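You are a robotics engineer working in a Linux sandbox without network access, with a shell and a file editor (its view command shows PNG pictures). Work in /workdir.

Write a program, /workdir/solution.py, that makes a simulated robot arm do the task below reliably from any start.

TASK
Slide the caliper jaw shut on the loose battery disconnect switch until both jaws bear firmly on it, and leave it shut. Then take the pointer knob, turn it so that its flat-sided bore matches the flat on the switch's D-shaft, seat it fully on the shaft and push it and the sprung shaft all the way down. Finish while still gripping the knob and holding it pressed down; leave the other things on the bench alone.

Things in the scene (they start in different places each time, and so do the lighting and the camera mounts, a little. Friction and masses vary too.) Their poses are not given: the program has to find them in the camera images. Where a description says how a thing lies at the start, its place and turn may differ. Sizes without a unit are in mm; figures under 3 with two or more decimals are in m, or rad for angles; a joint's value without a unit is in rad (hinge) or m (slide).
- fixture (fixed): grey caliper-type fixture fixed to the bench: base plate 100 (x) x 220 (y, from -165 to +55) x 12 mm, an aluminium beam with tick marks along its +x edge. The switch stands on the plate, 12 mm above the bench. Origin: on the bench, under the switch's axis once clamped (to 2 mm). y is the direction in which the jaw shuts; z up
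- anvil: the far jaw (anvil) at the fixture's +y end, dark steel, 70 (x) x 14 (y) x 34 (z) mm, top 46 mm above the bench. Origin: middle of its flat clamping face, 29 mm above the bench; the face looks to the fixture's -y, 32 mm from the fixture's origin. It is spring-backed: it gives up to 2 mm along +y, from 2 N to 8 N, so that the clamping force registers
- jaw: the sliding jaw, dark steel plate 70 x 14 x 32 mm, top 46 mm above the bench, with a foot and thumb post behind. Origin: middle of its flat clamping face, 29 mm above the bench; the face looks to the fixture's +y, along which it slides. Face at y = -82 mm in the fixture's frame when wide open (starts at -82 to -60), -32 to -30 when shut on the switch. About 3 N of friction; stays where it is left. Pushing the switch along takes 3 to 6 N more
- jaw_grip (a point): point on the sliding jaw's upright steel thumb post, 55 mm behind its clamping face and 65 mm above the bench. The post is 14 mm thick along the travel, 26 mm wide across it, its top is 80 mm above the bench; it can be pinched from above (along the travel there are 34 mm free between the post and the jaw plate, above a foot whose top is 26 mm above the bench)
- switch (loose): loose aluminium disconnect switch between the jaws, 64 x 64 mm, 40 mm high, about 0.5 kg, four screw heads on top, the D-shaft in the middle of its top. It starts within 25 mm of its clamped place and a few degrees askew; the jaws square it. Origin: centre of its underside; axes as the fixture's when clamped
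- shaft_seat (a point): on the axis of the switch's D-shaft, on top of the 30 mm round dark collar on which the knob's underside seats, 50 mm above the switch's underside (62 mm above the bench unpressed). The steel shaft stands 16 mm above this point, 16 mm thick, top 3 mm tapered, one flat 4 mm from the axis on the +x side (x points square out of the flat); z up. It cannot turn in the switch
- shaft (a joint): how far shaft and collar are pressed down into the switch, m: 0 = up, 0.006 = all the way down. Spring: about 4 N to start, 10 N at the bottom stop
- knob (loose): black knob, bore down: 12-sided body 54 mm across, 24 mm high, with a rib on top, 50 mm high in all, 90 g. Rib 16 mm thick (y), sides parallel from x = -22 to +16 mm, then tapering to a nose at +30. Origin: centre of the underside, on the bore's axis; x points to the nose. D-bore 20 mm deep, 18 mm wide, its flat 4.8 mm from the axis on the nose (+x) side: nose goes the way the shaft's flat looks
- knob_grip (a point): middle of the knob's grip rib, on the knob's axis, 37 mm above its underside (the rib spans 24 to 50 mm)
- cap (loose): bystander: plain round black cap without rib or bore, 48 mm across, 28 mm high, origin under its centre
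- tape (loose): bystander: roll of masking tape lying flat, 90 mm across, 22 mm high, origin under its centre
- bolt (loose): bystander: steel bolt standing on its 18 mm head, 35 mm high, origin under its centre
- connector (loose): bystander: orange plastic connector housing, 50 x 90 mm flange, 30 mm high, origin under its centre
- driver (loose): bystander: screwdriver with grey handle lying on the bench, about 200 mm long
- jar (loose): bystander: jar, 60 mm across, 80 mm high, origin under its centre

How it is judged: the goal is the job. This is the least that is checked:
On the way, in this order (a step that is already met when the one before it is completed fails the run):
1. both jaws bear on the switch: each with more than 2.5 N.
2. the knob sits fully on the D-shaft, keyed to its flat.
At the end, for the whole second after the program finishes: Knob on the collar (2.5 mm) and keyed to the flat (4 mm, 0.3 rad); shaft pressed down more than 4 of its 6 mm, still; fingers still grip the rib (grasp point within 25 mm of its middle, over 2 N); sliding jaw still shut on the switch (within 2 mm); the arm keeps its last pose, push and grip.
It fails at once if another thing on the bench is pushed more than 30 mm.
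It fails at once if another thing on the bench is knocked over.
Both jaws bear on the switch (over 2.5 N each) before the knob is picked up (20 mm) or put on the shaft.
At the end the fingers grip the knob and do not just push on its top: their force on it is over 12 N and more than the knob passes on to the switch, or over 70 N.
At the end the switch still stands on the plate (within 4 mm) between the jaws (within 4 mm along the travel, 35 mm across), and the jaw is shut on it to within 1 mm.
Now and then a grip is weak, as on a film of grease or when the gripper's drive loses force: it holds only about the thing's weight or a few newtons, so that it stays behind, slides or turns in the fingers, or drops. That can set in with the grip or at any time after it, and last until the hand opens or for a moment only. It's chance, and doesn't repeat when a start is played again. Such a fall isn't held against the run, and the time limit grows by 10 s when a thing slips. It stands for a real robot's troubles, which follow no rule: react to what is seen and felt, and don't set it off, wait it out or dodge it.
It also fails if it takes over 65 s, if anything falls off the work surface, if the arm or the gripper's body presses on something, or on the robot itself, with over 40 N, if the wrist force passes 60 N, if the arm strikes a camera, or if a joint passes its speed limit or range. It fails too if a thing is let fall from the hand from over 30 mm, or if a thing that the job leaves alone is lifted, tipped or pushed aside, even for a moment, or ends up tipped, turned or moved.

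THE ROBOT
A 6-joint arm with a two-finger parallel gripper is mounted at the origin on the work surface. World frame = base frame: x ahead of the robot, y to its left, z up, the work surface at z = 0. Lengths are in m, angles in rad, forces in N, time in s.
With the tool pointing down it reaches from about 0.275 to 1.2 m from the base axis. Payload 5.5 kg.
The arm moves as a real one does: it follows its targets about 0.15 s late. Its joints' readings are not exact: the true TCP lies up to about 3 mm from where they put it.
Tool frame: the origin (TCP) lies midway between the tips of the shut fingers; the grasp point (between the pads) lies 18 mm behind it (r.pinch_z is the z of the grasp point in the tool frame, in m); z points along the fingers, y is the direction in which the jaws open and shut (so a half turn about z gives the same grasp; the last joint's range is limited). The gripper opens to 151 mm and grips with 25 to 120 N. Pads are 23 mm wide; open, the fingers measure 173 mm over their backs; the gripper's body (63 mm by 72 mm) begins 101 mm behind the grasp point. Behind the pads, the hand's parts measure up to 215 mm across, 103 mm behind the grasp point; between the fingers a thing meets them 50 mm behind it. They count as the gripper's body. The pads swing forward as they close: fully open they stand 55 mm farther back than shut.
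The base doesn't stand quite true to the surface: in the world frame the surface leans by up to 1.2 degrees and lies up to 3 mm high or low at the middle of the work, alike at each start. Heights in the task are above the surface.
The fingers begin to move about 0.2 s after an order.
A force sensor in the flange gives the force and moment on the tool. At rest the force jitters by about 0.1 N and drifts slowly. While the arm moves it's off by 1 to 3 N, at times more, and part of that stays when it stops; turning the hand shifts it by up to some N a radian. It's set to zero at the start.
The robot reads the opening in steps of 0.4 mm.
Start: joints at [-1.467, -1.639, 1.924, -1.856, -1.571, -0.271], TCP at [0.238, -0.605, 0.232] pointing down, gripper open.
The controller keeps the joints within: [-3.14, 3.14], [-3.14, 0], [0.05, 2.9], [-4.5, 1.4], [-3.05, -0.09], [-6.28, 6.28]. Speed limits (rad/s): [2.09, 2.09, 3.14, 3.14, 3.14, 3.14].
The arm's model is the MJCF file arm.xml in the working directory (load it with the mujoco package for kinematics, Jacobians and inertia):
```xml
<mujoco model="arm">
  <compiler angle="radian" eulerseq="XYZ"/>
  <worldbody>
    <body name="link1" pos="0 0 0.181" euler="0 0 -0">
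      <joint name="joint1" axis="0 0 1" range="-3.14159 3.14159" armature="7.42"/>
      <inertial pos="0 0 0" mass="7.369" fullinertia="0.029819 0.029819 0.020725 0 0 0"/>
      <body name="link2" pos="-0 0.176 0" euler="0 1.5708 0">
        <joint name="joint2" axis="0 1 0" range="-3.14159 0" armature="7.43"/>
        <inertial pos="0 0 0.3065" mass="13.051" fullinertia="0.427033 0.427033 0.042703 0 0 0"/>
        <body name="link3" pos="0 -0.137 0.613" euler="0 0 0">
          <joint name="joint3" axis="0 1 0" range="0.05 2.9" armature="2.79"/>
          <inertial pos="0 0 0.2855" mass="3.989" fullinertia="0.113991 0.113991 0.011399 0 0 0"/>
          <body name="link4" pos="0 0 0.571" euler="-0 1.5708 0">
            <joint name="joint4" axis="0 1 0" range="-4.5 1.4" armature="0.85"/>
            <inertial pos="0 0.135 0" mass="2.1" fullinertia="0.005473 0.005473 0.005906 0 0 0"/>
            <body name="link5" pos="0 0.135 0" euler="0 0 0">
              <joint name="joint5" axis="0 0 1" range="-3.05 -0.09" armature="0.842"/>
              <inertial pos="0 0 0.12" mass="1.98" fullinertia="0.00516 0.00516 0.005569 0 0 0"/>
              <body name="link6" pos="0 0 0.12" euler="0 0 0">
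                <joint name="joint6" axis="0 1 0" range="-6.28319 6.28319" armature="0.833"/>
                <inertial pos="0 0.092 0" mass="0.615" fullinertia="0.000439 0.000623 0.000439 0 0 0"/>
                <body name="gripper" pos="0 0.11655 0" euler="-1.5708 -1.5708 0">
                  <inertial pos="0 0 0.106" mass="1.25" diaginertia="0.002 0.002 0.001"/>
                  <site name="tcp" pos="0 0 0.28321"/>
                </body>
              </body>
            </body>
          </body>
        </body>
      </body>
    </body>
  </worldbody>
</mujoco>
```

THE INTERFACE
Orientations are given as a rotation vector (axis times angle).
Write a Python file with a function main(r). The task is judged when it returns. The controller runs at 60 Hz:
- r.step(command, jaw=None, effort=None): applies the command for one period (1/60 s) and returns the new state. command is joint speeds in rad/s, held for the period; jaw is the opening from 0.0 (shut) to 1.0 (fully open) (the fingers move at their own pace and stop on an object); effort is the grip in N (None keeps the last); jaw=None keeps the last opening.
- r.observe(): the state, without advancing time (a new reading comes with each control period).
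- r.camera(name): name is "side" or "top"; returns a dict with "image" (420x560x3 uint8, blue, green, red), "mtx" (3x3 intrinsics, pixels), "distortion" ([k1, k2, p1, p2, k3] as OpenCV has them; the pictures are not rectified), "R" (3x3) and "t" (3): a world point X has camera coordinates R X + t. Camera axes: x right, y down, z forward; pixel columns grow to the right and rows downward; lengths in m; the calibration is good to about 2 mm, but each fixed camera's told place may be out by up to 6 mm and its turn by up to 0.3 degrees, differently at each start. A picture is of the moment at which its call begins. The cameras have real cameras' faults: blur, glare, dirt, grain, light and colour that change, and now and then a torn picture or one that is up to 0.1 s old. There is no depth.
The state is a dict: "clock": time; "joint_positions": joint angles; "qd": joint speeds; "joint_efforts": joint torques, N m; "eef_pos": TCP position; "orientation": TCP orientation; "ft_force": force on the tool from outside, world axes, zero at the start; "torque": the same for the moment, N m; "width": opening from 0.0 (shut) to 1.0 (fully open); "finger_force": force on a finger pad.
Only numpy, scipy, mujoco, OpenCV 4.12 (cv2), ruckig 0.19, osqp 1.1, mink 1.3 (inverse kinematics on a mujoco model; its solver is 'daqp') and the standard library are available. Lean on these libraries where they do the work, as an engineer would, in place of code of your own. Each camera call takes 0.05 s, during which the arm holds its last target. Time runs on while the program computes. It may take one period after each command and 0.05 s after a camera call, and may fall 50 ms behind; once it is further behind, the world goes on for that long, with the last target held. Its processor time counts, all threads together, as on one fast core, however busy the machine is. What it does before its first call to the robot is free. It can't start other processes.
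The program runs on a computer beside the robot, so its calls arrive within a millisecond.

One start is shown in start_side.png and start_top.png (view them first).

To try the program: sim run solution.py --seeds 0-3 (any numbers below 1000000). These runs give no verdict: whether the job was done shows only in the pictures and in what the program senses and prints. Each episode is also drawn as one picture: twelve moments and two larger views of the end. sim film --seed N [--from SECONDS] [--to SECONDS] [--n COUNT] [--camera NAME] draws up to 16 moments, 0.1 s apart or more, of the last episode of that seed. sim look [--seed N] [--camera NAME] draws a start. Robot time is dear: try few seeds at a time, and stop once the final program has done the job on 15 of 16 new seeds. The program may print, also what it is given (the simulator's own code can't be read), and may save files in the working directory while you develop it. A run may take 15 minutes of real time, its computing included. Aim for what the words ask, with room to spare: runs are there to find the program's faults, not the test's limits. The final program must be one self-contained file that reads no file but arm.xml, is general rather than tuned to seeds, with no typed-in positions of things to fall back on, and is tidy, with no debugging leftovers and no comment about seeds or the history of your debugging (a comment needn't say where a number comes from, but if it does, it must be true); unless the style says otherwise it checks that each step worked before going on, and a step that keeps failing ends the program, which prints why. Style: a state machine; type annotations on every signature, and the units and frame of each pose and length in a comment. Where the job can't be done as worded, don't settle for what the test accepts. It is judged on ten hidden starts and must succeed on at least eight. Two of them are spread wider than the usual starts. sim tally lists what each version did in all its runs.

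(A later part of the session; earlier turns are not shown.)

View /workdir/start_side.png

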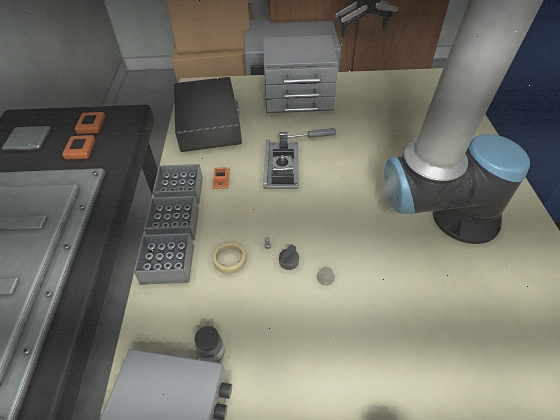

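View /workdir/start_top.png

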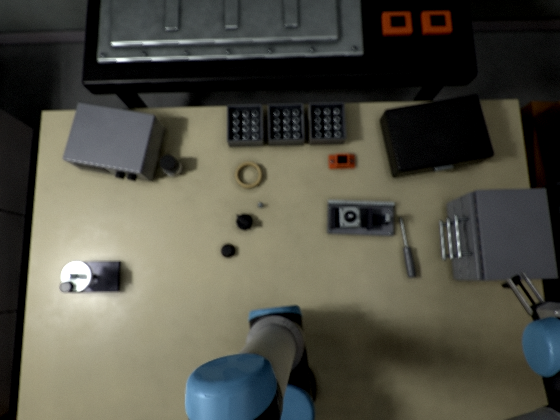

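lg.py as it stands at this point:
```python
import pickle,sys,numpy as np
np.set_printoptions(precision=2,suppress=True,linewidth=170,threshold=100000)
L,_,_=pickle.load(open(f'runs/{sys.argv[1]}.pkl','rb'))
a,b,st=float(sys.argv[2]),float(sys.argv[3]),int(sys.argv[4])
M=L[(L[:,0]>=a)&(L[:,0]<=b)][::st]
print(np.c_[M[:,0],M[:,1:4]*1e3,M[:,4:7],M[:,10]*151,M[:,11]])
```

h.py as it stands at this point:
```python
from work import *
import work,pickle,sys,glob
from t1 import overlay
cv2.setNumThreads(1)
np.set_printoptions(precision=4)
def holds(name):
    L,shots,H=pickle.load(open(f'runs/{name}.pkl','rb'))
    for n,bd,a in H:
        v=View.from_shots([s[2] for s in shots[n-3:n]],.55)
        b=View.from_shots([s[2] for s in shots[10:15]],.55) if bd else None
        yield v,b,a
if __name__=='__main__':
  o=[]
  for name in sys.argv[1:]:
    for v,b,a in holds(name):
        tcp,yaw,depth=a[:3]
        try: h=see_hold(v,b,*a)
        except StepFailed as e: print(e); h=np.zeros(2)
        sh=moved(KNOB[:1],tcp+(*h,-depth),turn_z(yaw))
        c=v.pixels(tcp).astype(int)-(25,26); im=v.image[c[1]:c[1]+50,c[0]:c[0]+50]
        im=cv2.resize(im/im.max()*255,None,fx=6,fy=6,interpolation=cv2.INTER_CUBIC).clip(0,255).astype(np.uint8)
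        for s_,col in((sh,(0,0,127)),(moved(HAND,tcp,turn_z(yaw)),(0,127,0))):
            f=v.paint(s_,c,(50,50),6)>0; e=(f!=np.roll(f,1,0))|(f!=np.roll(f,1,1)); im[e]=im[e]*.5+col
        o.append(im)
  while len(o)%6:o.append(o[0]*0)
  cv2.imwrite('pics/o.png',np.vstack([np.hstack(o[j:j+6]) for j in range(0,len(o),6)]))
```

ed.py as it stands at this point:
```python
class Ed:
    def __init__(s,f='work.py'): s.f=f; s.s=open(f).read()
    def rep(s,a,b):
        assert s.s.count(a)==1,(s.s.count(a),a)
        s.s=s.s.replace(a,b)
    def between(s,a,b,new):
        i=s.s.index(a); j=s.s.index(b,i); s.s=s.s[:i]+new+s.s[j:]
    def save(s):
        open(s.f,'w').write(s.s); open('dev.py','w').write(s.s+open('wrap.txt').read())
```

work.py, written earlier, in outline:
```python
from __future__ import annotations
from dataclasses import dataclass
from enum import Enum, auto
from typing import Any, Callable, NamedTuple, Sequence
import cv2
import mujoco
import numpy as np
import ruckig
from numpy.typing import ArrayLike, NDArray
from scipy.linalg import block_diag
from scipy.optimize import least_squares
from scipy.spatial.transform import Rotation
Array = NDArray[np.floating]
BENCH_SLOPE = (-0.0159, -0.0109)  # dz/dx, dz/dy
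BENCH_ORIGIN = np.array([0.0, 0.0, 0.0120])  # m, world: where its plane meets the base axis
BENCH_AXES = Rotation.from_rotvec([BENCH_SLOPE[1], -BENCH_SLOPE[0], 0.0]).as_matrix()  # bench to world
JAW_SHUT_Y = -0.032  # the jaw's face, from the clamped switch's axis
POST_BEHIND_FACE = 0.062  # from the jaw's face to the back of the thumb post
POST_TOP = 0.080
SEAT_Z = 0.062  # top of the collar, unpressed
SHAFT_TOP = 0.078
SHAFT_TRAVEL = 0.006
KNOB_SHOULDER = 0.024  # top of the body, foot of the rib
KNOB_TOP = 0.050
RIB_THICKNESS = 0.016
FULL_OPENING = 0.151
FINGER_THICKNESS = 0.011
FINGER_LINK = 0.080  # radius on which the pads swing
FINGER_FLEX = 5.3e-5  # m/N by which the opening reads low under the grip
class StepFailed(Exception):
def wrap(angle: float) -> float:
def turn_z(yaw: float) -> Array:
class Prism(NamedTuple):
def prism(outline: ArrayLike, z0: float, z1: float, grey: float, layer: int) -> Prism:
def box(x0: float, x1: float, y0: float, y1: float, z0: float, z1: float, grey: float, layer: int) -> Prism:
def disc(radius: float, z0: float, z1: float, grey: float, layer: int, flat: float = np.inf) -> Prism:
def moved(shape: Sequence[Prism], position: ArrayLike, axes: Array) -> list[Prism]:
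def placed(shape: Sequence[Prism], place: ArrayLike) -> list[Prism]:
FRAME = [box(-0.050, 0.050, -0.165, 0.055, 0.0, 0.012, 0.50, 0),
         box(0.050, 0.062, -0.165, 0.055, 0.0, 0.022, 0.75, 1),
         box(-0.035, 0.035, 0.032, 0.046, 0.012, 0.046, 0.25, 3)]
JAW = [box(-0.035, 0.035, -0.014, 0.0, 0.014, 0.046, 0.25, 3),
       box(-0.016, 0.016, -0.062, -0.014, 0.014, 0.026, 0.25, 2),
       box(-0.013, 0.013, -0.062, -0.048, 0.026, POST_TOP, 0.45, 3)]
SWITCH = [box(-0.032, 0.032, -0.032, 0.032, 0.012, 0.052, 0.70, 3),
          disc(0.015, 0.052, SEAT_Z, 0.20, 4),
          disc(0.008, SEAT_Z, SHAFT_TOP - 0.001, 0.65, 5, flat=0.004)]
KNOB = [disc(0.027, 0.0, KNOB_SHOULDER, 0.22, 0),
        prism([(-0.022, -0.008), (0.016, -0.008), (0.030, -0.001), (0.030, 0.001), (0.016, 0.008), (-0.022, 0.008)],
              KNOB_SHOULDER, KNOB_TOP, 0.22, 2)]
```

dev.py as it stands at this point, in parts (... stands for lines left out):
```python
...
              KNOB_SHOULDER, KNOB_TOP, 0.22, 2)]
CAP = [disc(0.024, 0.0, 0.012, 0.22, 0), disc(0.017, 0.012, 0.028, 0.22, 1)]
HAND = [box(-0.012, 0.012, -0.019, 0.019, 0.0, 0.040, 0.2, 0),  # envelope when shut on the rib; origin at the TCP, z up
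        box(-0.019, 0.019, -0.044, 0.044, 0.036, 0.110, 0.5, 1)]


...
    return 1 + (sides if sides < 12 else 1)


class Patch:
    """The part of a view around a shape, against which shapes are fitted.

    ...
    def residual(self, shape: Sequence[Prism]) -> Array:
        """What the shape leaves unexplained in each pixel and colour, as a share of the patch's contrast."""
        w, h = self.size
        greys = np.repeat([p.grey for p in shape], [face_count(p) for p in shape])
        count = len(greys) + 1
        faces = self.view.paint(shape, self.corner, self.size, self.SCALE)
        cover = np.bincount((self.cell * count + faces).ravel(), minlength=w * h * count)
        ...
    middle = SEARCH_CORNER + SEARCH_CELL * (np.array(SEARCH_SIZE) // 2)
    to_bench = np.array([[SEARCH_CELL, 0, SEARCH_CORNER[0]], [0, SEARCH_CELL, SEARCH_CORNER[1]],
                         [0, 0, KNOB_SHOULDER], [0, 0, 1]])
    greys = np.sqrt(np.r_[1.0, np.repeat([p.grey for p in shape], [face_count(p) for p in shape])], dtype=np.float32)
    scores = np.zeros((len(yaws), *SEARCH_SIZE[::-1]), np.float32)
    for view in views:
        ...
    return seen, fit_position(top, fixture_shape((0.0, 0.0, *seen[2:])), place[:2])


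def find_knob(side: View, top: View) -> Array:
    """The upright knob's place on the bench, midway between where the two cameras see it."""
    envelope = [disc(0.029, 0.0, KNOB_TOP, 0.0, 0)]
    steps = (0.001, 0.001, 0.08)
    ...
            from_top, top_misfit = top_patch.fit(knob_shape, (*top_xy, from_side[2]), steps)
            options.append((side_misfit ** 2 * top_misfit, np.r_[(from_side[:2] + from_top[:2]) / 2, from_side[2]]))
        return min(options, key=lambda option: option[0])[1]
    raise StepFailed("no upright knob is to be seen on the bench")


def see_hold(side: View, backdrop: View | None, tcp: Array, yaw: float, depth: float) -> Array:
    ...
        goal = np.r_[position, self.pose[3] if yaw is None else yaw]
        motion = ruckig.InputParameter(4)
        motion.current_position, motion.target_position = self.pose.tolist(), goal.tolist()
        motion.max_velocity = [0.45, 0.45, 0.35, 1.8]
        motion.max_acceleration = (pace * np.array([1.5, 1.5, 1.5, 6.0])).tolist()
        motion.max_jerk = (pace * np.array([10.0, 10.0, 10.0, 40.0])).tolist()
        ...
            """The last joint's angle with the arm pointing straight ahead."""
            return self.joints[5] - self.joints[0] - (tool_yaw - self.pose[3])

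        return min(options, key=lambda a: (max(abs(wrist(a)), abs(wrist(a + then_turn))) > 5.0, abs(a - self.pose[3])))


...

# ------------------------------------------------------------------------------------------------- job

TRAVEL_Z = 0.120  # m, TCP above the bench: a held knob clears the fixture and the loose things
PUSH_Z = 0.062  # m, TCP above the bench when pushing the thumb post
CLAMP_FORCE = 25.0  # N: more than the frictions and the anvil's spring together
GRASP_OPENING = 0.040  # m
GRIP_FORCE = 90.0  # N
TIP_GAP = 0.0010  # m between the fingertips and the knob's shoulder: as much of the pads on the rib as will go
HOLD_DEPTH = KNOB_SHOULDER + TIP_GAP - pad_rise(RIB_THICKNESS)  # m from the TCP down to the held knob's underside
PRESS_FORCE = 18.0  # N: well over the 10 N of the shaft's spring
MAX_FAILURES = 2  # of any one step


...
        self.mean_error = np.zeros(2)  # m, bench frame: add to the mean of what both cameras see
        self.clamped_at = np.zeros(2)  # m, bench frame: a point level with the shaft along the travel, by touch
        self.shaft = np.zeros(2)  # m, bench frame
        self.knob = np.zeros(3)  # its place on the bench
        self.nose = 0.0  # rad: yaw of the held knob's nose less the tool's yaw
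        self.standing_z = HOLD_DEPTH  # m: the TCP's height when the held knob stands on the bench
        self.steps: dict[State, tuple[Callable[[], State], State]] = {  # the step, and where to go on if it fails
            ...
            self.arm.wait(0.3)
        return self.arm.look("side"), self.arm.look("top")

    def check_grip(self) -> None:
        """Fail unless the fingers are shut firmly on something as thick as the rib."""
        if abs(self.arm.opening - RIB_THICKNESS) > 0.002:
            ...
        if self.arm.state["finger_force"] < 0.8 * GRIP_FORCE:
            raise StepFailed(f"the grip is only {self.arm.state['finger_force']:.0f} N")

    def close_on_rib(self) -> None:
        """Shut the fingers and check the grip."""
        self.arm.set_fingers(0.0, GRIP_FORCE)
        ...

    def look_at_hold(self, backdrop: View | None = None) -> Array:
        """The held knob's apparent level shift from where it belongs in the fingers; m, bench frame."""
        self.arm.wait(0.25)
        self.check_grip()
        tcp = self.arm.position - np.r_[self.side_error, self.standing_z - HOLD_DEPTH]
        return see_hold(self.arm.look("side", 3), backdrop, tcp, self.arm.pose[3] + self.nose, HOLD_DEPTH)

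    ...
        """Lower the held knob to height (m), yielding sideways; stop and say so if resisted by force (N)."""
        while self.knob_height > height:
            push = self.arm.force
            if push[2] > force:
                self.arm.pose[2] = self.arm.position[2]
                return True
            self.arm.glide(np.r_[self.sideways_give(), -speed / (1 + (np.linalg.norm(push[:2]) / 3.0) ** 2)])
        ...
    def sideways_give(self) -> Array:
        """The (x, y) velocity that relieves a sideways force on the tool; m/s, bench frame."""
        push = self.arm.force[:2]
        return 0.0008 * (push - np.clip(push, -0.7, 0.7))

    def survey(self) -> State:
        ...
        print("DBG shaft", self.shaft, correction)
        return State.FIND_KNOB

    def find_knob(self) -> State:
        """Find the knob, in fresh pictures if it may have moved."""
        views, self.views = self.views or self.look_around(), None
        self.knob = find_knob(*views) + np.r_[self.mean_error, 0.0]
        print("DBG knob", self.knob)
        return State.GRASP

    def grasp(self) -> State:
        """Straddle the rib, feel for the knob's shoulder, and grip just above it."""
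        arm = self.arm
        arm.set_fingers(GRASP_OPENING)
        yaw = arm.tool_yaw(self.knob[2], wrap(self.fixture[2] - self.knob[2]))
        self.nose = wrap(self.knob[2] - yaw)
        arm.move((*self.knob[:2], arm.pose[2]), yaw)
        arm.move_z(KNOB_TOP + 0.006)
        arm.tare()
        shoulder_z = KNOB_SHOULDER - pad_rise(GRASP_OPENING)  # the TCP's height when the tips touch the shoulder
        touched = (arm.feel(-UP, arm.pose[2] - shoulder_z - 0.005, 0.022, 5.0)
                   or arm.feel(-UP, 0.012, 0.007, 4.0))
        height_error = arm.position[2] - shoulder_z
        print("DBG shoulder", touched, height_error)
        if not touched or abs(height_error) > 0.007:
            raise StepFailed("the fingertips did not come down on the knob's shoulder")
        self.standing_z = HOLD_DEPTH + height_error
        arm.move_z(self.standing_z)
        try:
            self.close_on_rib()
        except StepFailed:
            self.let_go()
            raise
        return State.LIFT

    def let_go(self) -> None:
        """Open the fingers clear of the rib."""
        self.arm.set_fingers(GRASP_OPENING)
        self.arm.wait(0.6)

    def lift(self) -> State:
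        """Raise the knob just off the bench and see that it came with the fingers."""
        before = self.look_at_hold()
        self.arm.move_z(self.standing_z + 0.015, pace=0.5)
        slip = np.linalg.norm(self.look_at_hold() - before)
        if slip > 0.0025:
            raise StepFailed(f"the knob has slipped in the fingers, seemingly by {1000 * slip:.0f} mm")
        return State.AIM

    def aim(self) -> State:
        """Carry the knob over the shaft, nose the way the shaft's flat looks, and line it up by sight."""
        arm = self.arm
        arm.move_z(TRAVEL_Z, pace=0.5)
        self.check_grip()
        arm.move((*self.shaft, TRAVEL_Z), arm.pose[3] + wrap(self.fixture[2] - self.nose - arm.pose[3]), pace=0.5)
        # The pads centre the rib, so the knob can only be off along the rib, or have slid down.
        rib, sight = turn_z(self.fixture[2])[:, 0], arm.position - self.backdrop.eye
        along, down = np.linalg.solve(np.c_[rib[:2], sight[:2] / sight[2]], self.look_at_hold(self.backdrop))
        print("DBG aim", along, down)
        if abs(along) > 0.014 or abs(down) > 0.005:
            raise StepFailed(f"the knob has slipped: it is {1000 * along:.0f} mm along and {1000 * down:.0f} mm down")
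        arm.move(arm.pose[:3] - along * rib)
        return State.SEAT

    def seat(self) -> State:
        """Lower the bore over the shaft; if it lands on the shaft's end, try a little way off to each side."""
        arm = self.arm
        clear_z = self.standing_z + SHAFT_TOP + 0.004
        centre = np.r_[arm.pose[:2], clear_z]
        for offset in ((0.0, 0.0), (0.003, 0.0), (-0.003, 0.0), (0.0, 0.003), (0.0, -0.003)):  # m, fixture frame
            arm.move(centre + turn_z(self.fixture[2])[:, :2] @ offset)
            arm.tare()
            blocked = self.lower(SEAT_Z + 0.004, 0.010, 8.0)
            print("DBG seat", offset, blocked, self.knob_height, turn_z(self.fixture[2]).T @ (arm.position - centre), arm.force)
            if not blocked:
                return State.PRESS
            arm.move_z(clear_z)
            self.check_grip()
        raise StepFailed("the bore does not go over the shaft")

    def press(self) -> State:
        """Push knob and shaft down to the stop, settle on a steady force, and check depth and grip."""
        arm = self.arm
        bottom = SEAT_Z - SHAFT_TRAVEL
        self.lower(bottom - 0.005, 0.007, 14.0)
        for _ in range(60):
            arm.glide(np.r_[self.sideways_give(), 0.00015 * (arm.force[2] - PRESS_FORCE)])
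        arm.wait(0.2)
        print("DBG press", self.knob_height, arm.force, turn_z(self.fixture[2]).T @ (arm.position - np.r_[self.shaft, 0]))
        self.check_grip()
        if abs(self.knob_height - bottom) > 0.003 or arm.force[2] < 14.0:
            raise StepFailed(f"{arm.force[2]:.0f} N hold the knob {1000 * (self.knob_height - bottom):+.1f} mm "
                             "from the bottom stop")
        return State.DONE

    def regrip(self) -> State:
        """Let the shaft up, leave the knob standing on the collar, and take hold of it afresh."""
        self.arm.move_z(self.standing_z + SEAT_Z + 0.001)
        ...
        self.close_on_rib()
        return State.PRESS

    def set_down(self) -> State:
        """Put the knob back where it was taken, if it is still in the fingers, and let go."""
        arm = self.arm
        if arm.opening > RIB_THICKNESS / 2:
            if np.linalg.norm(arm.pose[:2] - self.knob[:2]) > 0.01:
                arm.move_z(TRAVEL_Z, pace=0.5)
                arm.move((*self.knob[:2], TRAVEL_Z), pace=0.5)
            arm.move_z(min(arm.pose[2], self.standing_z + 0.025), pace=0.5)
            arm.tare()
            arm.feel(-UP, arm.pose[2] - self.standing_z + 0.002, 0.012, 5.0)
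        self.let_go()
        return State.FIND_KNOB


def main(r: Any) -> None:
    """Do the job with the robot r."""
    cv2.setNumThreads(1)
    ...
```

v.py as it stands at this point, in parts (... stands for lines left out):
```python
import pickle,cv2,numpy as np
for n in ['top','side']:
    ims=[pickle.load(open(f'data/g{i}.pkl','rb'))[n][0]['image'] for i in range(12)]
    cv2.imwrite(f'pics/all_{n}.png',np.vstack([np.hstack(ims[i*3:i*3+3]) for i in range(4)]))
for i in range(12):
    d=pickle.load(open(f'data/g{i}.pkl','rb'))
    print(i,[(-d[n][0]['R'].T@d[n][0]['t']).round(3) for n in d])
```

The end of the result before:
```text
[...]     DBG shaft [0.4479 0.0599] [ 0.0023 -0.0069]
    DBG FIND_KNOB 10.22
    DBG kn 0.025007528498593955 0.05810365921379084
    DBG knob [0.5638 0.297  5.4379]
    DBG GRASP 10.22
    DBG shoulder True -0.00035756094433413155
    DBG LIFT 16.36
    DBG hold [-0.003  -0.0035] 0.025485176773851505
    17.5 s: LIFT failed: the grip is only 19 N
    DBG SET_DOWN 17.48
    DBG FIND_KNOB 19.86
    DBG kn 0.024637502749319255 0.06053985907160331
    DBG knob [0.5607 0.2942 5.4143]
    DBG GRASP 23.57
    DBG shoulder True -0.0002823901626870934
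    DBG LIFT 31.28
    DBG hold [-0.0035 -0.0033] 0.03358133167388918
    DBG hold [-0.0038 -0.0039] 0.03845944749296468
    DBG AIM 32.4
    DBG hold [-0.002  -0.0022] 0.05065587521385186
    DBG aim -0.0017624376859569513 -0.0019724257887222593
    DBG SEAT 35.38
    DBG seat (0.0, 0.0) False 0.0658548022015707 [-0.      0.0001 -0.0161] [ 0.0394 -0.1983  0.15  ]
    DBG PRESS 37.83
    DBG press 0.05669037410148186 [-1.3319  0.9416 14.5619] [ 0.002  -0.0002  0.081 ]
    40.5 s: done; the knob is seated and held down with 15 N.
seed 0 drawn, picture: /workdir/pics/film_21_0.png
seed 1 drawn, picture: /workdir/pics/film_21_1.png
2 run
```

```bash
cd /workdir; python lg.py 8196758765 22.3 25.4 4;python lg.py 8196754699 16.3 19.9 4; python h.py 8196758765 8196754699
```

View /workdir/pics/o.png

View /workdir/pics/film_21_0.png

```text
[[ 22.31 449.99 -11.23  97.61  -4.78  -0.9   -0.6   11.11  92.04]
 [ 22.38 449.91 -11.2   96.89  -4.58  -0.5   -0.41  11.11  92.04]
 [ 22.44 449.97 -11.24  96.32  -4.8   -0.7   -0.66  11.11  92.04]
 [ 22.51 449.9  -11.25  95.57  -4.93  -0.68  -0.25  11.11  92.04]
 [ 22.57 449.9  -11.25  94.96  -5.18  -0.79  -0.29  11.11  92.04]
 [ 22.64 449.89 -11.28  94.37  -5.24  -1.26  -0.61  11.11  92.04]
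 [ 22.71 449.87 -11.27  93.91  -4.32  -0.95  -0.57  11.11  92.04]
 [ 22.77 449.87 -11.26  93.47  -4.79  -1.32  -0.93  11.11  92.04]
 [ 22.84 449.87 -11.29  93.    -4.46  -0.84  -0.61  11.11  92.04]
 [ 22.91 449.92 -11.28  92.59  -5.11  -0.55  -0.28  11.11  92.04]
 [ 22.98 449.88 -11.28  92.14  -5.24  -0.31   2.7   11.11  92.55]
 [ 23.04 450.05 -11.34  91.86  -5.19  -0.85   3.5   11.11  92.59]
 [ 23.11 450.12 -11.42  91.53  -5.5   -0.86   3.68  11.11  92.65]
 [ 23.18 450.1  -11.42  91.1   -5.89  -0.62   3.87  11.11  92.72]
 [ 23.24 450.07 -11.41  90.66  -5.86  -0.84   4.51  11.11  92.78]
 [ 23.31 450.12 -11.4   90.33  -5.76  -0.11   4.65  11.11  92.84]
 [ 23.38 450.12 -11.42  89.95  -5.71  -0.12   4.9   11.11  92.9 ]
 [ 23.44 450.1  -11.46  89.57  -5.86   0.04   5.31  11.11  92.96]
 [ 23.51 450.13 -11.48  89.21  -5.72  -0.06   5.94  11.11  93.02]
 [ 23.57 450.11 -11.42  88.83  -5.57  -0.42   6.21  11.11  93.08]
 [ 23.64 450.11 -11.41  88.44  -6.11  -0.56   6.49  11.11  93.14]
 [ 23.71 450.11 -11.45  88.07  -6.19  -0.61   6.92  11.11  93.2 ]
 [ 23.77 450.08 -11.46  87.72  -5.75  -0.14   7.6   11.11  93.23]
 [ 23.84 450.08 -11.47  87.36  -5.59  -0.27   7.83  11.11  93.29]
 [ 23.91 450.1  -11.48  87.02  -5.52  -0.49   7.97  11.11  93.35]
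 [ 23.98 450.08 -11.48  86.65  -6.03  -0.42   8.03  11.11  93.41]
 [ 24.04 450.09 -11.48  86.27  -6.19   0.08   8.26  11.11  93.49]
 [ 24.11 450.09 -11.5   85.97  -6.47   0.63  13.02  11.11  94.21]
 [ 24.18 450.27 -11.59  85.96  -6.79   0.38  13.94  11.11  94.43]
 [ 24.24 450.14 -11.54  86.12  -3.79  -1.12   8.51  11.11  93.56]
 [ 24.31 450.19 -11.55  86.37  -4.42  -1.05   8.29  11.11  93.55]
 [ 24.38 450.14 -11.49  86.37  -4.32  -0.9    8.15  11.11  93.54]
 [ 24.44 450.19 -11.55  86.43  -4.22  -0.94   8.41  11.11  93.54]
 [ 24.51 450.15 -11.52  86.29  -4.23  -1.28   8.62  11.11  93.54]
 [ 24.57 450.16 -11.53  86.25  -4.13  -0.87   8.33  11.11  93.55]
 [ 24.64 450.18 -11.56  86.19  -4.26  -0.75   8.42  11.11  93.55]
 [ 24.71 450.19 -11.56  86.12  -4.46  -0.94   8.61  11.11  93.55]
 [ 24.77 450.19 -11.55  86.05  -5.04  -0.46  10.13  11.11  93.64]
 [ 24.84 450.22 -11.54  86.    -5.09  -0.02  11.89  11.11  93.91]
 [ 24.91 450.22 -11.55  85.95  -6.4   -0.01  12.76  11.11  94.09]
 [ 24.98 450.22 -11.55  85.95  -5.9   -0.22  13.35  11.11  94.19]
 [ 25.04 450.24 -11.58  85.97  -6.09  -0.25  13.72  11.11  94.23]
 [ 25.11 450.23 -11.58  85.96  -6.05  -0.03  13.39  11.11  94.25]
 [ 25.18 450.22 -11.54  85.96  -5.97  -0.13  14.02  11.11  94.29]
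 [ 25.24 450.22 -11.56  85.97  -5.96  -0.05  14.2   11.11  94.29]
 [ 25.31 450.23 -11.57  85.96  -5.76  -0.08  14.29  11.11  94.29]]
[[ 16.31 564.93 297.41  24.87   0.02   0.99  10.57  11.11  93.54]
 [ 16.38 564.95 297.42  24.89   0.14   1.    11.    11.11  93.54]
 [ 16.44 564.96 297.45  24.88   0.19   1.1   10.41  11.11  93.54]
 [ 16.51 564.96 297.43  24.87   0.13   0.93  10.6   11.11  93.54]
 [ 16.57 564.97 297.46  24.89   0.48   1.08  10.51  11.11  93.54]
 [ 16.79 565.01 297.44  24.93  -0.05   1.22  10.62  11.11  93.54]
 [ 16.86 564.93 297.44  24.85   0.96   1.43   8.64  11.11  93.4 ]
 [ 16.93 564.75 297.38  25.02   1.63   1.22   1.02  11.11  91.9 ]
 [ 16.99 564.12 297.21  25.79   0.51   0.95  -1.26  14.34  32.93]
 [ 17.06 563.93 297.16  28.18   0.7    0.9   -1.61  15.06  20.21]
 [ 17.12 564.04 297.27  31.59   0.9    1.68  -1.02  15.06  19.51]
 [ 17.19 564.23 297.32  34.85   1.09   2.06  -1.75  15.06  19.39]
 [ 17.26 564.36 297.38  37.04   0.71   0.53  -1.06  15.06  19.38]
 [ 17.32 564.37 297.37  38.18   0.95   0.96  -1.55  15.06  19.37]
 [ 17.39 564.35 297.38  38.66   1.42   0.74  -1.55  15.06  19.37]
 [ 17.46 564.3  297.36  38.84   1.34   0.98  -1.05  15.06  19.37]
 [ 17.52 564.27 297.34  38.95   1.51   1.01  -1.04  15.06  19.37]
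 [ 17.59 564.23 297.34  38.93   1.37   1.24  -1.24  15.06  19.37]
 [ 17.66 564.25 297.34  38.96   1.06   1.08  -1.57  15.06  19.38]
 [ 17.73 564.18 297.3   38.92   1.1    1.38  -1.22  15.06  19.38]
 [ 17.79 564.25 297.35  38.98   1.31   1.14  -1.42  15.06  19.38]
 [ 17.86 564.22 297.34  38.98   1.29   1.32  -1.35  15.06  19.38]
 [ 17.93 564.28 297.33  38.84   1.2    1.17  -0.87  15.06  19.38]
 [ 17.99 564.32 297.36  38.21   1.03   1.22  -1.24  15.06  19.38]
 [ 18.06 564.28 297.33  37.4    1.54   1.49  -0.92  15.06  19.38]
 [ 18.12 564.2  297.32  36.55   1.28   0.95  -0.61  15.06  19.38]
 [ 18.19 564.16 297.28  35.69   1.42   0.95  -0.21  15.06  19.38]
 [ 18.26 564.21 297.3   34.95   1.7    1.09  -0.49  15.06  19.38]
 [ 18.32 564.17 297.29  34.15   1.2    1.11  -0.41  15.06  19.38]
 [ 18.39 564.17 297.29  33.37   1.66   0.96  -0.86  15.06  19.38]
 [ 18.46 564.17 297.27  32.55   0.75   0.72  -0.2   15.06  19.38]
 [ 18.52 564.1  297.27  31.72   0.8    1.36  -0.01  15.06  19.38]
 [ 18.59 564.08 297.28  30.94   0.92   1.47  -0.77  15.06  19.38]
 [ 18.66 564.11 297.23  30.13   1.26   1.02  -0.49  15.06  19.38]
 [ 18.73 564.11 297.25  29.35   1.14   0.68  -0.51  15.06  19.38]
 [ 18.79 564.08 297.27  28.54   0.9    1.16  -0.51  15.06  19.38]
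 [ 18.86 564.06 297.21  27.71   1.11   0.94  -0.16  15.06  19.38]
 [ 18.93 564.04 297.2   26.92   1.28   1.11  -0.3   15.06  19.38]
 [ 18.99 564.05 297.21  26.12   1.23   1.24  -0.59  15.06  19.38]
 [ 19.06 564.04 297.2   25.35   0.55   0.93   0.58  15.06  19.63]
 [ 19.12 564.13 297.19  24.64   0.14   0.15   1.79  15.06  19.43]
 [ 19.19 564.16 297.19  23.89   0.6    0.62   2.25  15.06  19.39]
 [ 19.26 564.23 297.18  23.18  -1.85  -0.39  14.68  15.41  22.88]
 [ 19.32 564.61 297.26  23.27   0.47   0.56   6.75  15.41  17.14]
 [ 19.39 564.44 297.25  23.31   2.05   0.98   1.48  15.41  13.87]
 [ 19.46 564.28 297.23  23.31   1.86   1.02   0.88  15.41  13.31]
 [ 19.52 564.11 297.2   23.25   1.19   0.52  -0.08  24.38   0.  ]
 [ 19.59 564.05 297.22  23.29   1.25   0.69   0.18  35.13   0.  ]
 [ 19.66 564.1  297.23  23.33   1.03   0.75   0.33  39.79   0.  ]
 [ 19.73 564.06 297.2   23.31   1.04   1.17  -0.05  40.15   0.  ]
 [ 19.79 564.06 297.17  23.28   1.24   1.08  -0.25  40.15   0.  ]
 [ 19.86 564.11 297.16  23.32   1.38   1.01   0.23  40.15   0.  ]]
DBG hold [-0.0015 -0.0004] 0.028523101171720047
DBG hold [-0.0014 -0.001 ] 0.02641907606070701
DBG hold [-0.0029 -0.0012] 0.034575424916678706
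DBG hold [-0.003  -0.0035] 0.025485176773851505
DBG hold [-0.0035 -0.0033] 0.03358133167388918
DBG hold [-0.0038 -0.0039] 0.03845944749296468
DBG hold [-0.002  -0.0022] 0.05065587521385186
```

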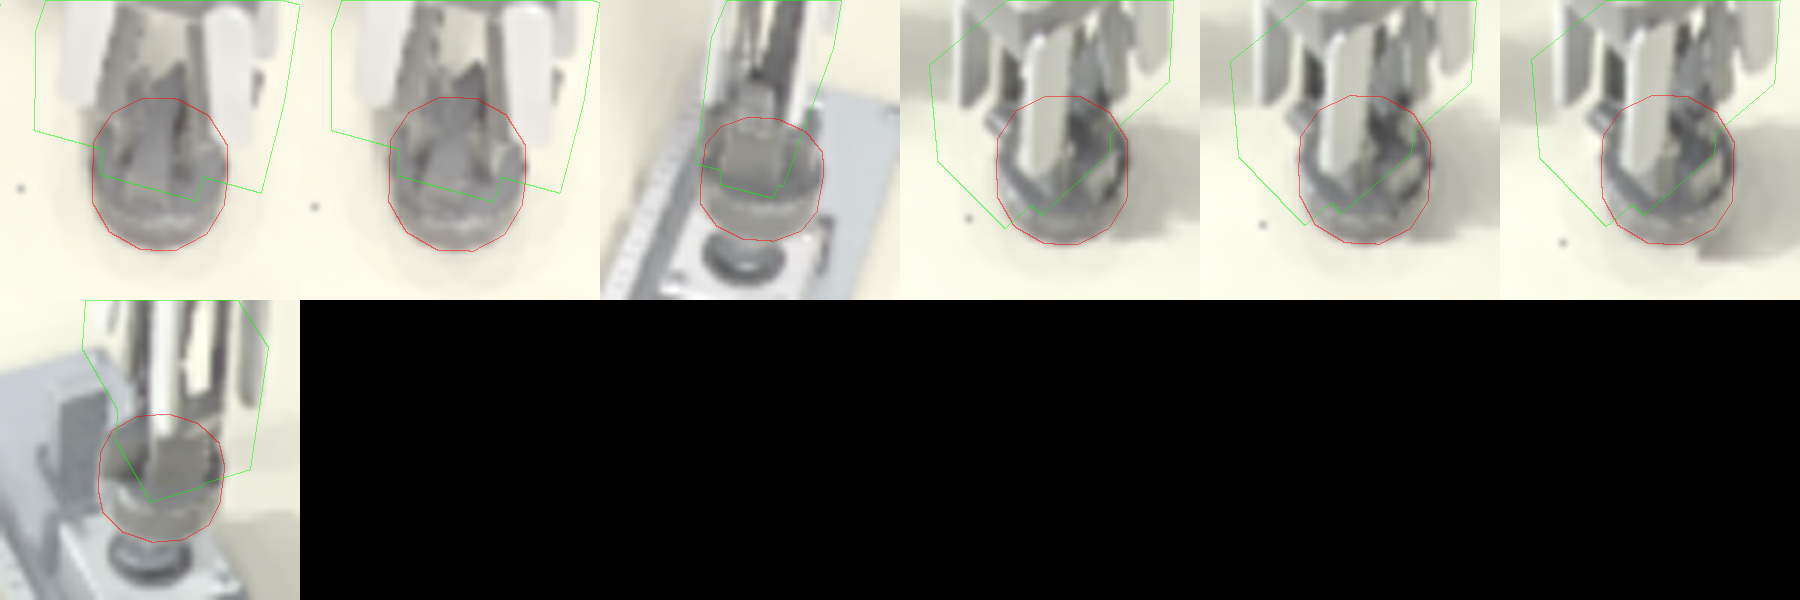

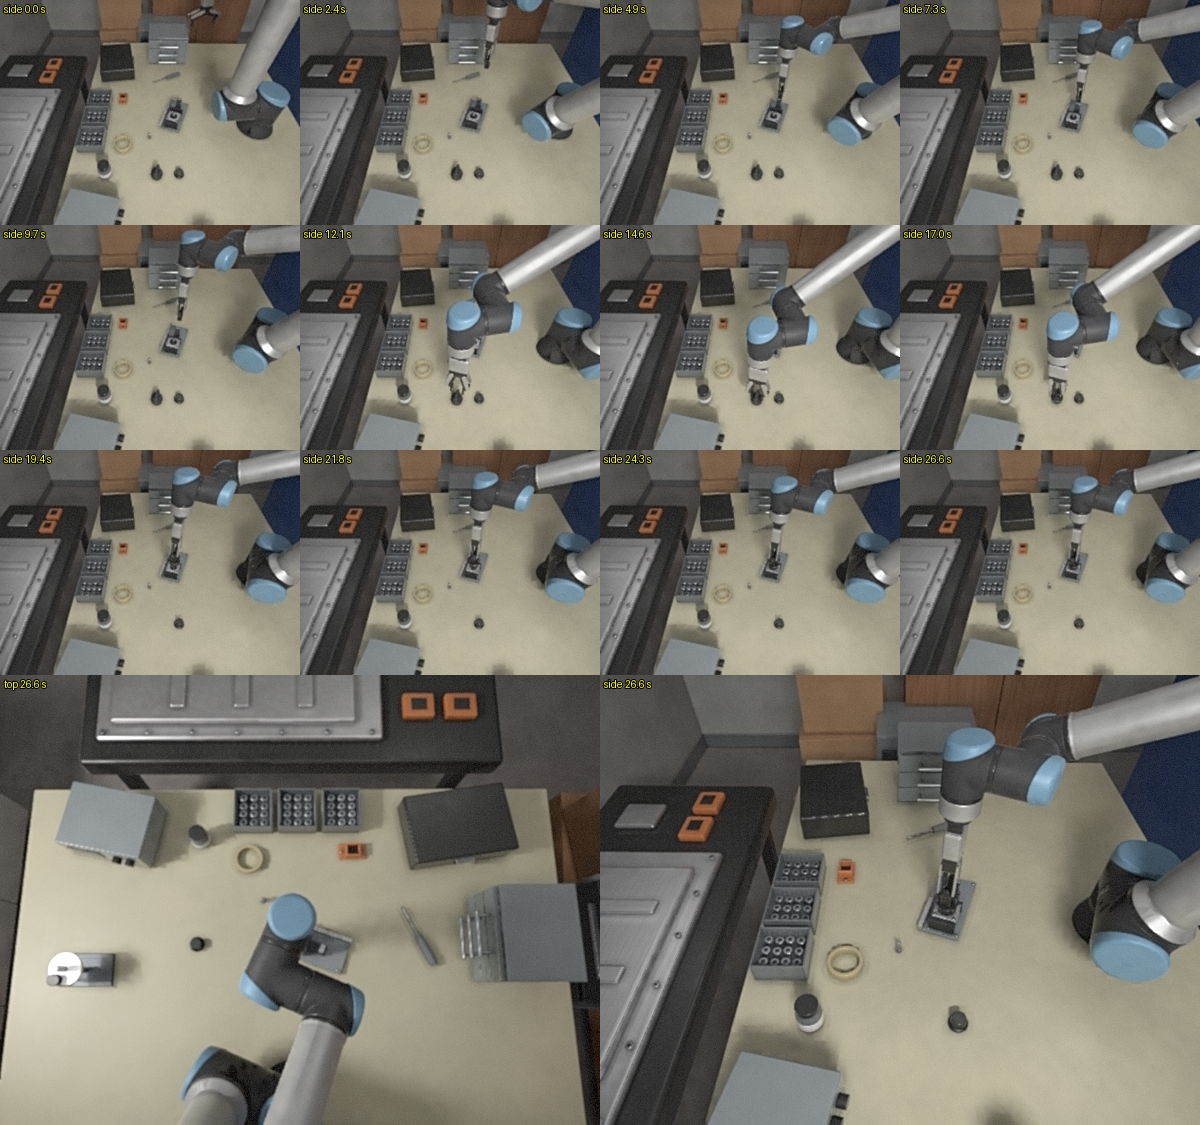

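```bash
cd /workdir; python - <<'E'
from ed import *
e=Ed()
e.rep("box(-0.019, 0.019, -0.044, 0.044, 0.036,","box(-0.019, 0.019, -0.044, 0.044, 0.040,")
e.rep("[0.45, 0.45, 0.35, 1.8]","[0.45, 0.45, 0.35, 1.5]")
e.rep("> 5.0, abs","> 4.5, abs")
e.rep("TRAVEL_Z = 0.120  # m, TCP above the bench: a held knob clears the fixture and the loose things","TRAVEL_Z = 0.130  # m, TCP above the bench: a held knob clears everything, even if it slides down in the fingers")
e.rep("GRASP_OPENING = 0.040","GRASP_OPENING = 0.036")
e.rep("PRESS_FORCE = 18.0  # N: well over the 10 N of the shaft's spring","PRESS_FORCE = 17.0  # N: well over the 10 N of the shaft's spring\nSEAT_OFFSETS = (0.0, 0.003, -0.003)  # m along the rib: where to aim if the knob keeps landing on the shaft's end")
e.rep("MAX_FAILURES = 2","MAX_FAILURES = 5")
e.rep('''def find_knob(side: View, top: View) -> Array:
    """The upright knob's place on the bench, midway between where the two cameras see it."""''','''def find_knob(side: View, top: View) -> Array | None:
    """The place of the knob if it stands upright on the bench, midway between where the two cameras see it."""''')
e.rep('''    raise StepFailed("no upright knob is to be seen on the bench")
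''','''    return None


def find_knob_on_shaft(side: View, backdrop: View, place: Array) -> float | None:
    """The height (m) of the knob's underside if it stands on the shaft, which this camera sees at place."""
    def build(z: Array) -> list[Prism]:
        return moved(KNOB, (*place[:2], z[0]), turn_z(place[2]))

    patch = Patch(side, build([SEAT_Z]) + build([SHAFT_TOP]), 3, backdrop=backdrop)
    z = patch.scan(build, np.array([SEAT_Z]), 0, np.arange(0.0, SHAFT_TOP - SEAT_Z + 0.001, 0.002))
    print("DBG onshaft", z, patch.misfit(build(z)), patch.misfit([]))
    return z[0] if patch.misfit(build(z)) < min(0.1, 0.7 * patch.misfit([])) else None
''')
e.rep("greys = np.repeat([p.grey for p in shape], [face_count(p) for p in shape])\n        count","greys = face_greys(shape)\n        count")
e.rep("np.sqrt(np.r_[1.0, np.repeat([p.grey for p in shape], [face_count(p) for p in shape])], dtype=np.float32)","np.sqrt(np.r_[1.0, face_greys(shape)], dtype=np.float32)")
e.rep("class Patch:",'''def face_greys(shape: Sequence[Prism]) -> Array:
    """The rough brightness of each face, in the order in which View.paint numbers them."""
    return np.array([p.grey for p in shape for _ in range(face_count(p))])


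class Patch:''')
e.rep("        self.knob = np.zeros(3)  # its place on the bench\n","""        self.knob = np.zeros(3)  # its place, as last found
        self.knob_z = 0.0  # m: the height of its underside, as last found
        self.free_spot = np.zeros(2)  # m, bench frame: where it last stood on the bench
        self.misses = 0  # times that it has landed on the shaft's end since it was grasped
""")
e.between("    def check_grip","    def close_on_rib",'''    def check_held(self) -> None:
        """Fail unless the fingers are shut on something as thick as the rib."""
        if abs(self.arm.opening - RIB_THICKNESS) > 0.002:
            raise StepFailed(f"the fingers stand {1000 * self.arm.opening:.1f} mm apart: they are not full on the rib")

    def check_grip(self) -> None:
        """Fail unless the rib is held with about the force that was ordered."""
        self.check_held()
        if self.arm.state["finger_force"] < 0.85 * GRIP_FORCE:
            raise StepFailed(f"the grip is only {self.arm.state['finger_force']:.0f} N")

''')
e.rep("        self.arm.wait(0.25)\n        self.check_grip()\n        tcp","        self.arm.wait(0.25)\n        self.check_held()\n        tcp")
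e.rep("0.0008 * (push","0.0005 * (push")
e.rep("""            if push[2] > force:
                self.arm.pose[2] = self.arm.position[2]
                return True""","""            if push[2] > force:
                return True""")
e.between("    def find_knob(self)","    def let_go",'''    def find_knob(self) -> State:
        """Find the knob, in fresh pictures if it may have moved. It may have been dropped onto the shaft."""
        side, top = self.views or self.look_around()
        self.views = None
        place = find_knob(side, top)
        if place is not None:
            self.knob, self.knob_z = place + np.r_[self.mean_error, 0.0], 0.0
            self.free_spot = self.knob[:2]
        else:
            z = find_knob_on_shaft(side, self.backdrop, np.r_[self.shaft - self.side_error, self.fixture[2]])
            if z is None:
                raise StepFailed("the knob is not to be seen standing upright on the bench or on the shaft")
            self.knob, self.knob_z = np.r_[self.shaft, self.fixture[2]], z
        print("DBG knob", self.knob, self.knob_z)
        return State.GRASP

    def grasp(self) -> State:
        """Straddle the rib, feel for the knob's shoulder, and grip just above it."""
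        arm = self.arm
        arm.set_fingers(GRASP_OPENING)
        yaw = arm.tool_yaw(self.knob[2], wrap(self.fixture[2] - self.knob[2]))
        self.nose, self.misses = wrap(self.knob[2] - yaw), 0
        arm.move((*self.knob[:2], arm.pose[2]), yaw)
        arm.move_z(self.knob_z + KNOB_TOP + 0.006)
        arm.tare()
        shoulder_z = self.knob_z + KNOB_SHOULDER - pad_rise(GRASP_OPENING)  # TCP height with the tips on the shoulder
        touched = (arm.feel(-UP, arm.pose[2] - shoulder_z - 0.005, 0.022, 5.0)
                   or arm.feel(-UP, 0.012, 0.007, 3.0))
        height_error = arm.position[2] - shoulder_z
        print("DBG shoulder", touched, height_error)
        if not touched or abs(height_error) > 0.007:
            raise StepFailed("the fingertips did not come down on the knob's shoulder")
        if self.knob_z == 0.0:
            self.standing_z = HOLD_DEPTH + height_error
        arm.move_z(self.knob_z + HOLD_DEPTH + height_error)
        try:
            self.close_on_rib()
        except StepFailed:
            self.let_go()
            raise
        return State.LIFT if self.knob_z == 0.0 else State.AIM

''')
e.between("    def aim(","    def regrip",'''    def aim(self) -> State:
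        """Carry the knob over the shaft, nose the way the shaft's flat looks, and line it up by sight."""
        arm = self.arm
        arm.move_z(TRAVEL_Z, pace=0.5)
        self.check_grip()
        if self.misses == len(SEAT_OFFSETS):
            raise StepFailed("the knob fits nowhere as it is held")
        arm.move((*self.shaft, TRAVEL_Z), arm.pose[3] + wrap(self.fixture[2] - self.nose - arm.pose[3]), pace=0.5)
        # The pads centre the rib, so the knob can only be off along the rib, or have slid down.
        rib, sight = turn_z(self.fixture[2])[:, 0], arm.position - self.backdrop.eye
        along, down = np.linalg.solve(np.c_[rib[:2], sight[:2] / sight[2]], self.look_at_hold(self.backdrop))
        print("DBG aim", along, down)
        if abs(along) > 0.014 or not -0.008 < down < 0.004:
            raise StepFailed(f"the knob has slipped: it is {1000 * along:.0f} mm along and {1000 * down:.0f} mm down")
        arm.move(np.r_[self.shaft, self.standing_z + SHAFT_TOP + 0.007] + (SEAT_OFFSETS[self.misses] - along) * rib)
        return State.SEAT

    def seat(self) -> State:
        """Lower the bore over the shaft, deeper than the knob could go if it stood on the shaft's end."""
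        self.arm.tare()
        self.check_held()
        p0 = self.arm.position
        blocked = self.lower(SEAT_Z + 0.004, 0.012, 8.0)
        print("DBG seat", blocked, self.knob_height, turn_z(self.fixture[2]).T @ (self.arm.position - p0), self.arm.force)
        if blocked:
            self.misses += 1
            raise StepFailed(f"the knob is stopped {1000 * (self.knob_height - SEAT_Z):.0f} mm above the collar")
        return State.PRESS

    def press(self) -> State:
        """Push knob and shaft down to the stop, settle on a steady force, and check depth and grip."""
        arm = self.arm
        bottom = SEAT_Z - SHAFT_TRAVEL
        self.lower(bottom - 0.005, 0.007, 13.0)
        for _ in range(60):
            arm.glide(np.r_[self.sideways_give(), 0.0002 * (arm.force[2] - PRESS_FORCE)])
        arm.wait(0.2)
        print("DBG press", self.knob_height, arm.force, turn_z(self.fixture[2]).T @ (arm.position - np.r_[self.shaft, 0]))
        self.check_grip()
        if abs(self.knob_height - bottom) > 0.003 or abs(arm.force[2] - PRESS_FORCE) > 4.0:
            raise StepFailed(f"{arm.force[2]:.0f} N hold the knob {1000 * (self.knob_height - bottom):+.1f} mm "
                             "from the bottom stop")
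        return State.DONE

''')
e.between("    def set_down","def main",'''    def set_down(self) -> State:
        """Put the knob back where it stood on the bench, if it is still in the fingers, and let go."""
        arm = self.arm
        if arm.opening > RIB_THICKNESS / 2:
            if np.linalg.norm(arm.pose[:2] - self.free_spot) > 0.01:
                arm.move_z(TRAVEL_Z, pace=0.5)
                arm.move((*self.free_spot, TRAVEL_Z), pace=0.5)
            arm.move_z(min(arm.pose[2], self.standing_z + KNOB_TOP - KNOB_SHOULDER), pace=0.5)
            arm.tare()
            arm.feel(-UP, arm.pose[2] - self.standing_z + 0.001, 0.012, 5.0)
        self.let_go()
        return State.FIND_KNOB


''')
e.rep("        slip = np.linalg.norm(self.look_at_hold() - before)\n","        slip = np.linalg.norm(self.look_at_hold() - before)\n        self.check_grip()\n")
e.save()
E
cat > t7.py <<'E'
from work import *
import pickle
cv2.setNumThreads(1)
envelope = [disc(0.029, 0.0, KNOB_TOP, 0.0, 0)];steps = (0.001, 0.001, 0.08)
for i in range(12):
    d=pickle.load(open(f'data/g{i}.pkl','rb')); side,top=[View.from_shots(d[n],CAMERA_BLUR[n]) for n in ('side','top')]
    out=[]
    for start in search([side, top], KNOB, np.zeros(1), 7):
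        try:
            xy = fit_position(side, KNOB, start[:2]); patch = Patch(side, placed(envelope, (*xy, 0.0)), 3)
        except StepFailed: continue
        yaws = sorted(np.radians(np.arange(0, 360, 20)), key=lambda a: patch.misfit(knob_shape((*xy, a))))
        place, misfit = min((patch.fit(knob_shape, (*xy, a), steps) for a in yaws[:8]), key=lambda fit: fit[1])
        c = patch.fit(lambda p: placed(CAP, (*p, 0.0)), xy, steps[:2])[1]
        out.append('(%.2f,%.2f) %.3f/%.2f'%(*xy,misfit,misfit/c))
    print(i,*out)
E
(OMP_NUM_THREADS=1 OPENBLAS_NUM_THREADS=1 python t7.py > t7.out &) ; sim run dev.py --seeds 2-5 | grep -v -e 'DBG [A-Z]' -e 'DBG stop' -e printed; cat t7.out
```

```text
seed 2: ran (26.17 s, 1.06 s of it while the program computed)
  peaks (forces smoothed over 0.04 s; joint_speed as a share of its limit): {'wrist_N': 24.96, 'joint_speed': 0.68}
    LOG runs/8561287116.pkl
    DBG misfit 0.032247688009249396
    DBG fixture [ 0.6118 -0.0003 -0.2883 -0.0719 -0.0035 -0.0085 -0.0544] [-0.0001 -0.0039]
    DBG rest -0.03713149596431402
    DBG clamp [ 0.6117 -0.0008 -0.2843 -0.0318 -0.004   0.003  -0.0086]
    DBG shaft [ 0.6065 -0.0079] [-0.0022 -0.0073]
    DBG kn 0.014905933692046366 0.05045651166863064
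    DBG knob [0.5888 0.1325 5.0373] 0.0
    DBG shoulder True -0.00035224059411263775
    DBG hold [0.0018 0.0008] 0.021986293675945748
    DBG hold [0.002  0.0003] 0.02148299327672012
    DBG hold [-0.0015 -0.0023] 0.033690993527538536
    DBG aim -0.0017065742980716786 -0.003004658485868213
    DBG seat False 0.06592586235617548 [-0.     -0.     -0.0191] [0.2287 0.0454 0.5376]
    DBG press 0.056742122822911654 [-0.8909  0.7784 16.3553] [ 0.0021 -0.0001  0.081 ]
    24.9 s: done; the knob is seated and held down with 16 N.
seed 3: ran (27.77 s, 1.01 s of it while the program computed)
  peaks (forces smoothed over 0.04 s; joint_speed as a share of its limit): {'wrist_N': 34.77, 'joint_speed': 0.75}
    LOG runs/8561544681.pkl
    DBG misfit 0.040686712483436756
    DBG fixture [ 0.4681 -0.1012  0.0565 -0.0711  0.0025 -0.0139  0.0126] [ 0.0008 -0.0027]
    DBG rest -0.027750671651180184
    DBG clamp [ 0.4681 -0.1023  0.0541 -0.0312  0.0027  0.0028 -0.0192]
    DBG shaft [ 0.4713 -0.0995] [-0.0001  0.0025]
    DBG kn 0.016979076571794094 0.04044579475165292
    DBG knob [0.5173 0.2035 1.6935] 0.0
    DBG shoulder True -0.0003372439196058577
    DBG hold [0.0007 0.0005] 0.020210293726493387
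    DBG hold [0.0004 0.0003] 0.017870470266091298
    DBG hold [-0.001 -0.001] 0.026725733548428412
    DBG aim -0.0009170776231793225 -0.0009039008623414646
    DBG seat False 0.06588938545723787 [ 0.      0.0001 -0.0191] [-0.0447  0.3828  0.0129]
    DBG press 0.056744767517337244 [-1.2238  0.9748 16.1752] [ 0.0012 -0.0003  0.081 ]
    26.5 s: done; the knob is seated and held down with 16 N.
seed 4: ran (27.32 s, 1.16 s of it while the program computed)
  peaks (forces smoothed over 0.04 s; joint_speed as a share of its limit): {'wrist_N': 26.71, 'joint_speed': 0.63}
    LOG runs/8561491937.pkl
    DBG misfit 0.036238365421107546
    DBG fixture [ 0.6046 -0.0457 -0.2894 -0.073   0.0037 -0.0091 -0.0036] [-0.0006 -0.0001]
    DBG rest -0.03338218177718803
    DBG clamp [ 0.6048 -0.046  -0.2891 -0.033   0.0036  0.0028 -0.0023]
    DBG shaft [ 0.6074 -0.0482] [-0.0011 -0.0039]
    DBG kn 0.016337170588169064 0.0406935870139441
    DBG knob [0.5084 0.1243 4.4904] 0.0
    DBG shoulder True -0.00039054706135817005
    DBG hold [-0.0037  0.0006] 0.025699192633789773
    DBG hold [-0.0039  0.0004] 0.02854352883909702
    DBG hold [-0.0072  0.    ] 0.05298904926480614
    DBG aim -0.007566926072404031 -0.002231971030498967
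    DBG seat False 0.06584745723917729 [ 0.     -0.     -0.0191] [ 0.333  -0.7191 -0.1924]
    DBG press 0.05678433421891381 [-1.1157  0.7259 16.0224] [ 0.0083 -0.0001  0.081 ]
    26.0 s: done; the knob is seated and held down with 16 N.
seed 5: ran (27.37 s, 1.29 s of it while the program computed)
  peaks (forces smoothed over 0.04 s; joint_speed as a share of its limit): {'wrist_N': 29.63, 'joint_speed': 0.47}
    LOG runs/8561215032.pkl
    DBG misfit 0.04700059826954705
    DBG fixture [ 0.5208 -0.0086 -0.1483 -0.0702 -0.0058 -0.0031 -0.0576] [-0.001  -0.0029]
    DBG rest -0.03208854789390585
    DBG clamp [ 0.5208 -0.0082 -0.148  -0.0287 -0.0054  0.003  -0.0006]
    DBG shaft [ 0.5144 -0.0108] [-0.0005 -0.0034]
    DBG kn 0.019293366951623907 0.047651870433608245
    DBG knob [0.4992 0.2767 0.049 ] 0.0
    DBG shoulder True -0.00034323447601665794
    DBG hold [-0.0003 -0.0026] 0.024618247359909733
    DBG hold [-0.0003 -0.0029] 0.023976822002106983
    DBG hold [ 0.0018 -0.0031] 0.05652367835706367
    DBG aim 0.002007647937232836 -0.0029353482440080815
    DBG seat False 0.06585254765799489 [ 0.     -0.     -0.0191] [-0.4278  0.0914  0.1247]
    DBG press 0.056637525473713674 [-1.507   1.2786 16.0957] [-0.0019 -0.0001  0.0809]
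    26.1 s: done; the knob is seated and held down with 16 N.
seed 2 drawn, picture: /workdir/pics/film_25_2.png
seed 3 drawn, picture: /workdir/pics/film_25_3.png
seed 4 drawn, picture: /workdir/pics/film_25_4.png
seed 5 drawn, picture: /workdir/pics/film_25_5.png
4 run
0 (0.54,0.30) 0.025/0.53 (0.44,0.29) 0.068/2.24 (0.73,-0.19) 0.078/1.24 (0.78,0.27) 0.040/0.78 (0.40,-0.42) 0.067/0.71 (0.42,-0.09) 0.130/1.09
1 (0.52,0.20) 0.017/0.42 (0.63,0.19) 0.064/2.16 (0.72,-0.18) 0.083/1.03 (0.71,0.25) 0.038/0.76 (0.47,-0.20) 0.122/1.03 (0.46,-0.07) 0.092/0.95
2 (0.51,0.13) 0.017/0.41 (0.50,0.28) 0.062/2.18 (0.58,-0.13) 0.097/0.98 (0.71,-0.17) 0.082/1.05 (0.73,0.30) 0.023/0.68 (0.33,0.49) 0.020/1.22
3 (0.59,0.14) 0.015/0.30 (0.52,0.23) 0.063/2.50 (0.58,-0.09) 0.092/1.17 (0.72,-0.11) 0.073/1.21 (0.72,0.32) 0.027/0.72 (0.62,0.03) 0.093/1.02
4 (0.56,0.30) 0.025/0.42 (0.62,0.18) 0.074/1.83 (0.70,-0.19) 0.081/0.93 (0.46,-0.04) 0.091/0.95 (0.70,0.25) 0.072/1.23 (0.45,-0.36) 0.074/1.17 (0.32,0.38) 0.078/1.07
5 (0.64,0.32) 0.018/0.33 (0.46,0.24) 0.056/1.72 (0.74,0.33) 0.050/0.69 (0.60,-0.20) 0.110/1.09 (0.75,-0.20) 0.079/1.18 (0.60,-0.07) 0.068/0.84 (0.42,-0.36) 0.092/1.23
6 (0.50,0.28) 0.020/0.41 (0.54,0.21) 0.051/1.86 (0.71,-0.22) 0.088/0.87 (0.50,-0.11) 0.080/0.94 (0.72,0.32) 0.058/0.77 (0.37,-0.37) 0.095/0.98
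7 (0.45,0.34) 0.019/0.36 (0.61,0.26) 0.064/2.67 (0.49,-0.01) 0.087/0.93 (0.36,0.54) 0.012/1.04 (0.71,-0.21) 0.077/1.50 (0.74,0.31) 0.035/0.77 (0.51,0.12) 0.075/0.89
8 (0.62,0.27) 0.017/0.36 (0.43,0.22) 0.052/2.33 (0.71,-0.20) 0.068/1.26 (0.48,-0.12) 0.102/1.05 (0.37,0.53) 0.020/0.96 (0.75,0.22) 0.033/0.71 (0.46,0.00) 0.070/0.79
9 (0.67,0.25) 0.020/0.45 (0.46,0.29) 0.053/1.05 (0.61,-0.24) 0.082/0.94 (0.75,0.29) 0.034/0.87 (0.59,-0.10) 0.070/0.92 (0.27,0.53) 0.018/1.41 (0.74,-0.13) 0.078/1.03
10 (0.66,0.22) 0.014/0.41 (0.49,0.26) 0.068/1.36 (0.35,0.54) 0.015/0.91 (0.73,-0.16) 0.069/1.09 (0.58,-0.27) 0.101/1.12 (0.73,0.31) 0.036/0.82 (0.52,0.12) 0.101/0.82
11 (0.54,0.21) 0.020/0.35 (0.61,0.24) 0.061/1.14 (0.71,-0.19) 0.089/1.01 (0.51,-0.26) 0.098/1.10 (0.71,0.29) 0.048/0.95 (0.56,-0.15) 0.072/0.85 (0.37,-0.37) 0.122/1.24
```

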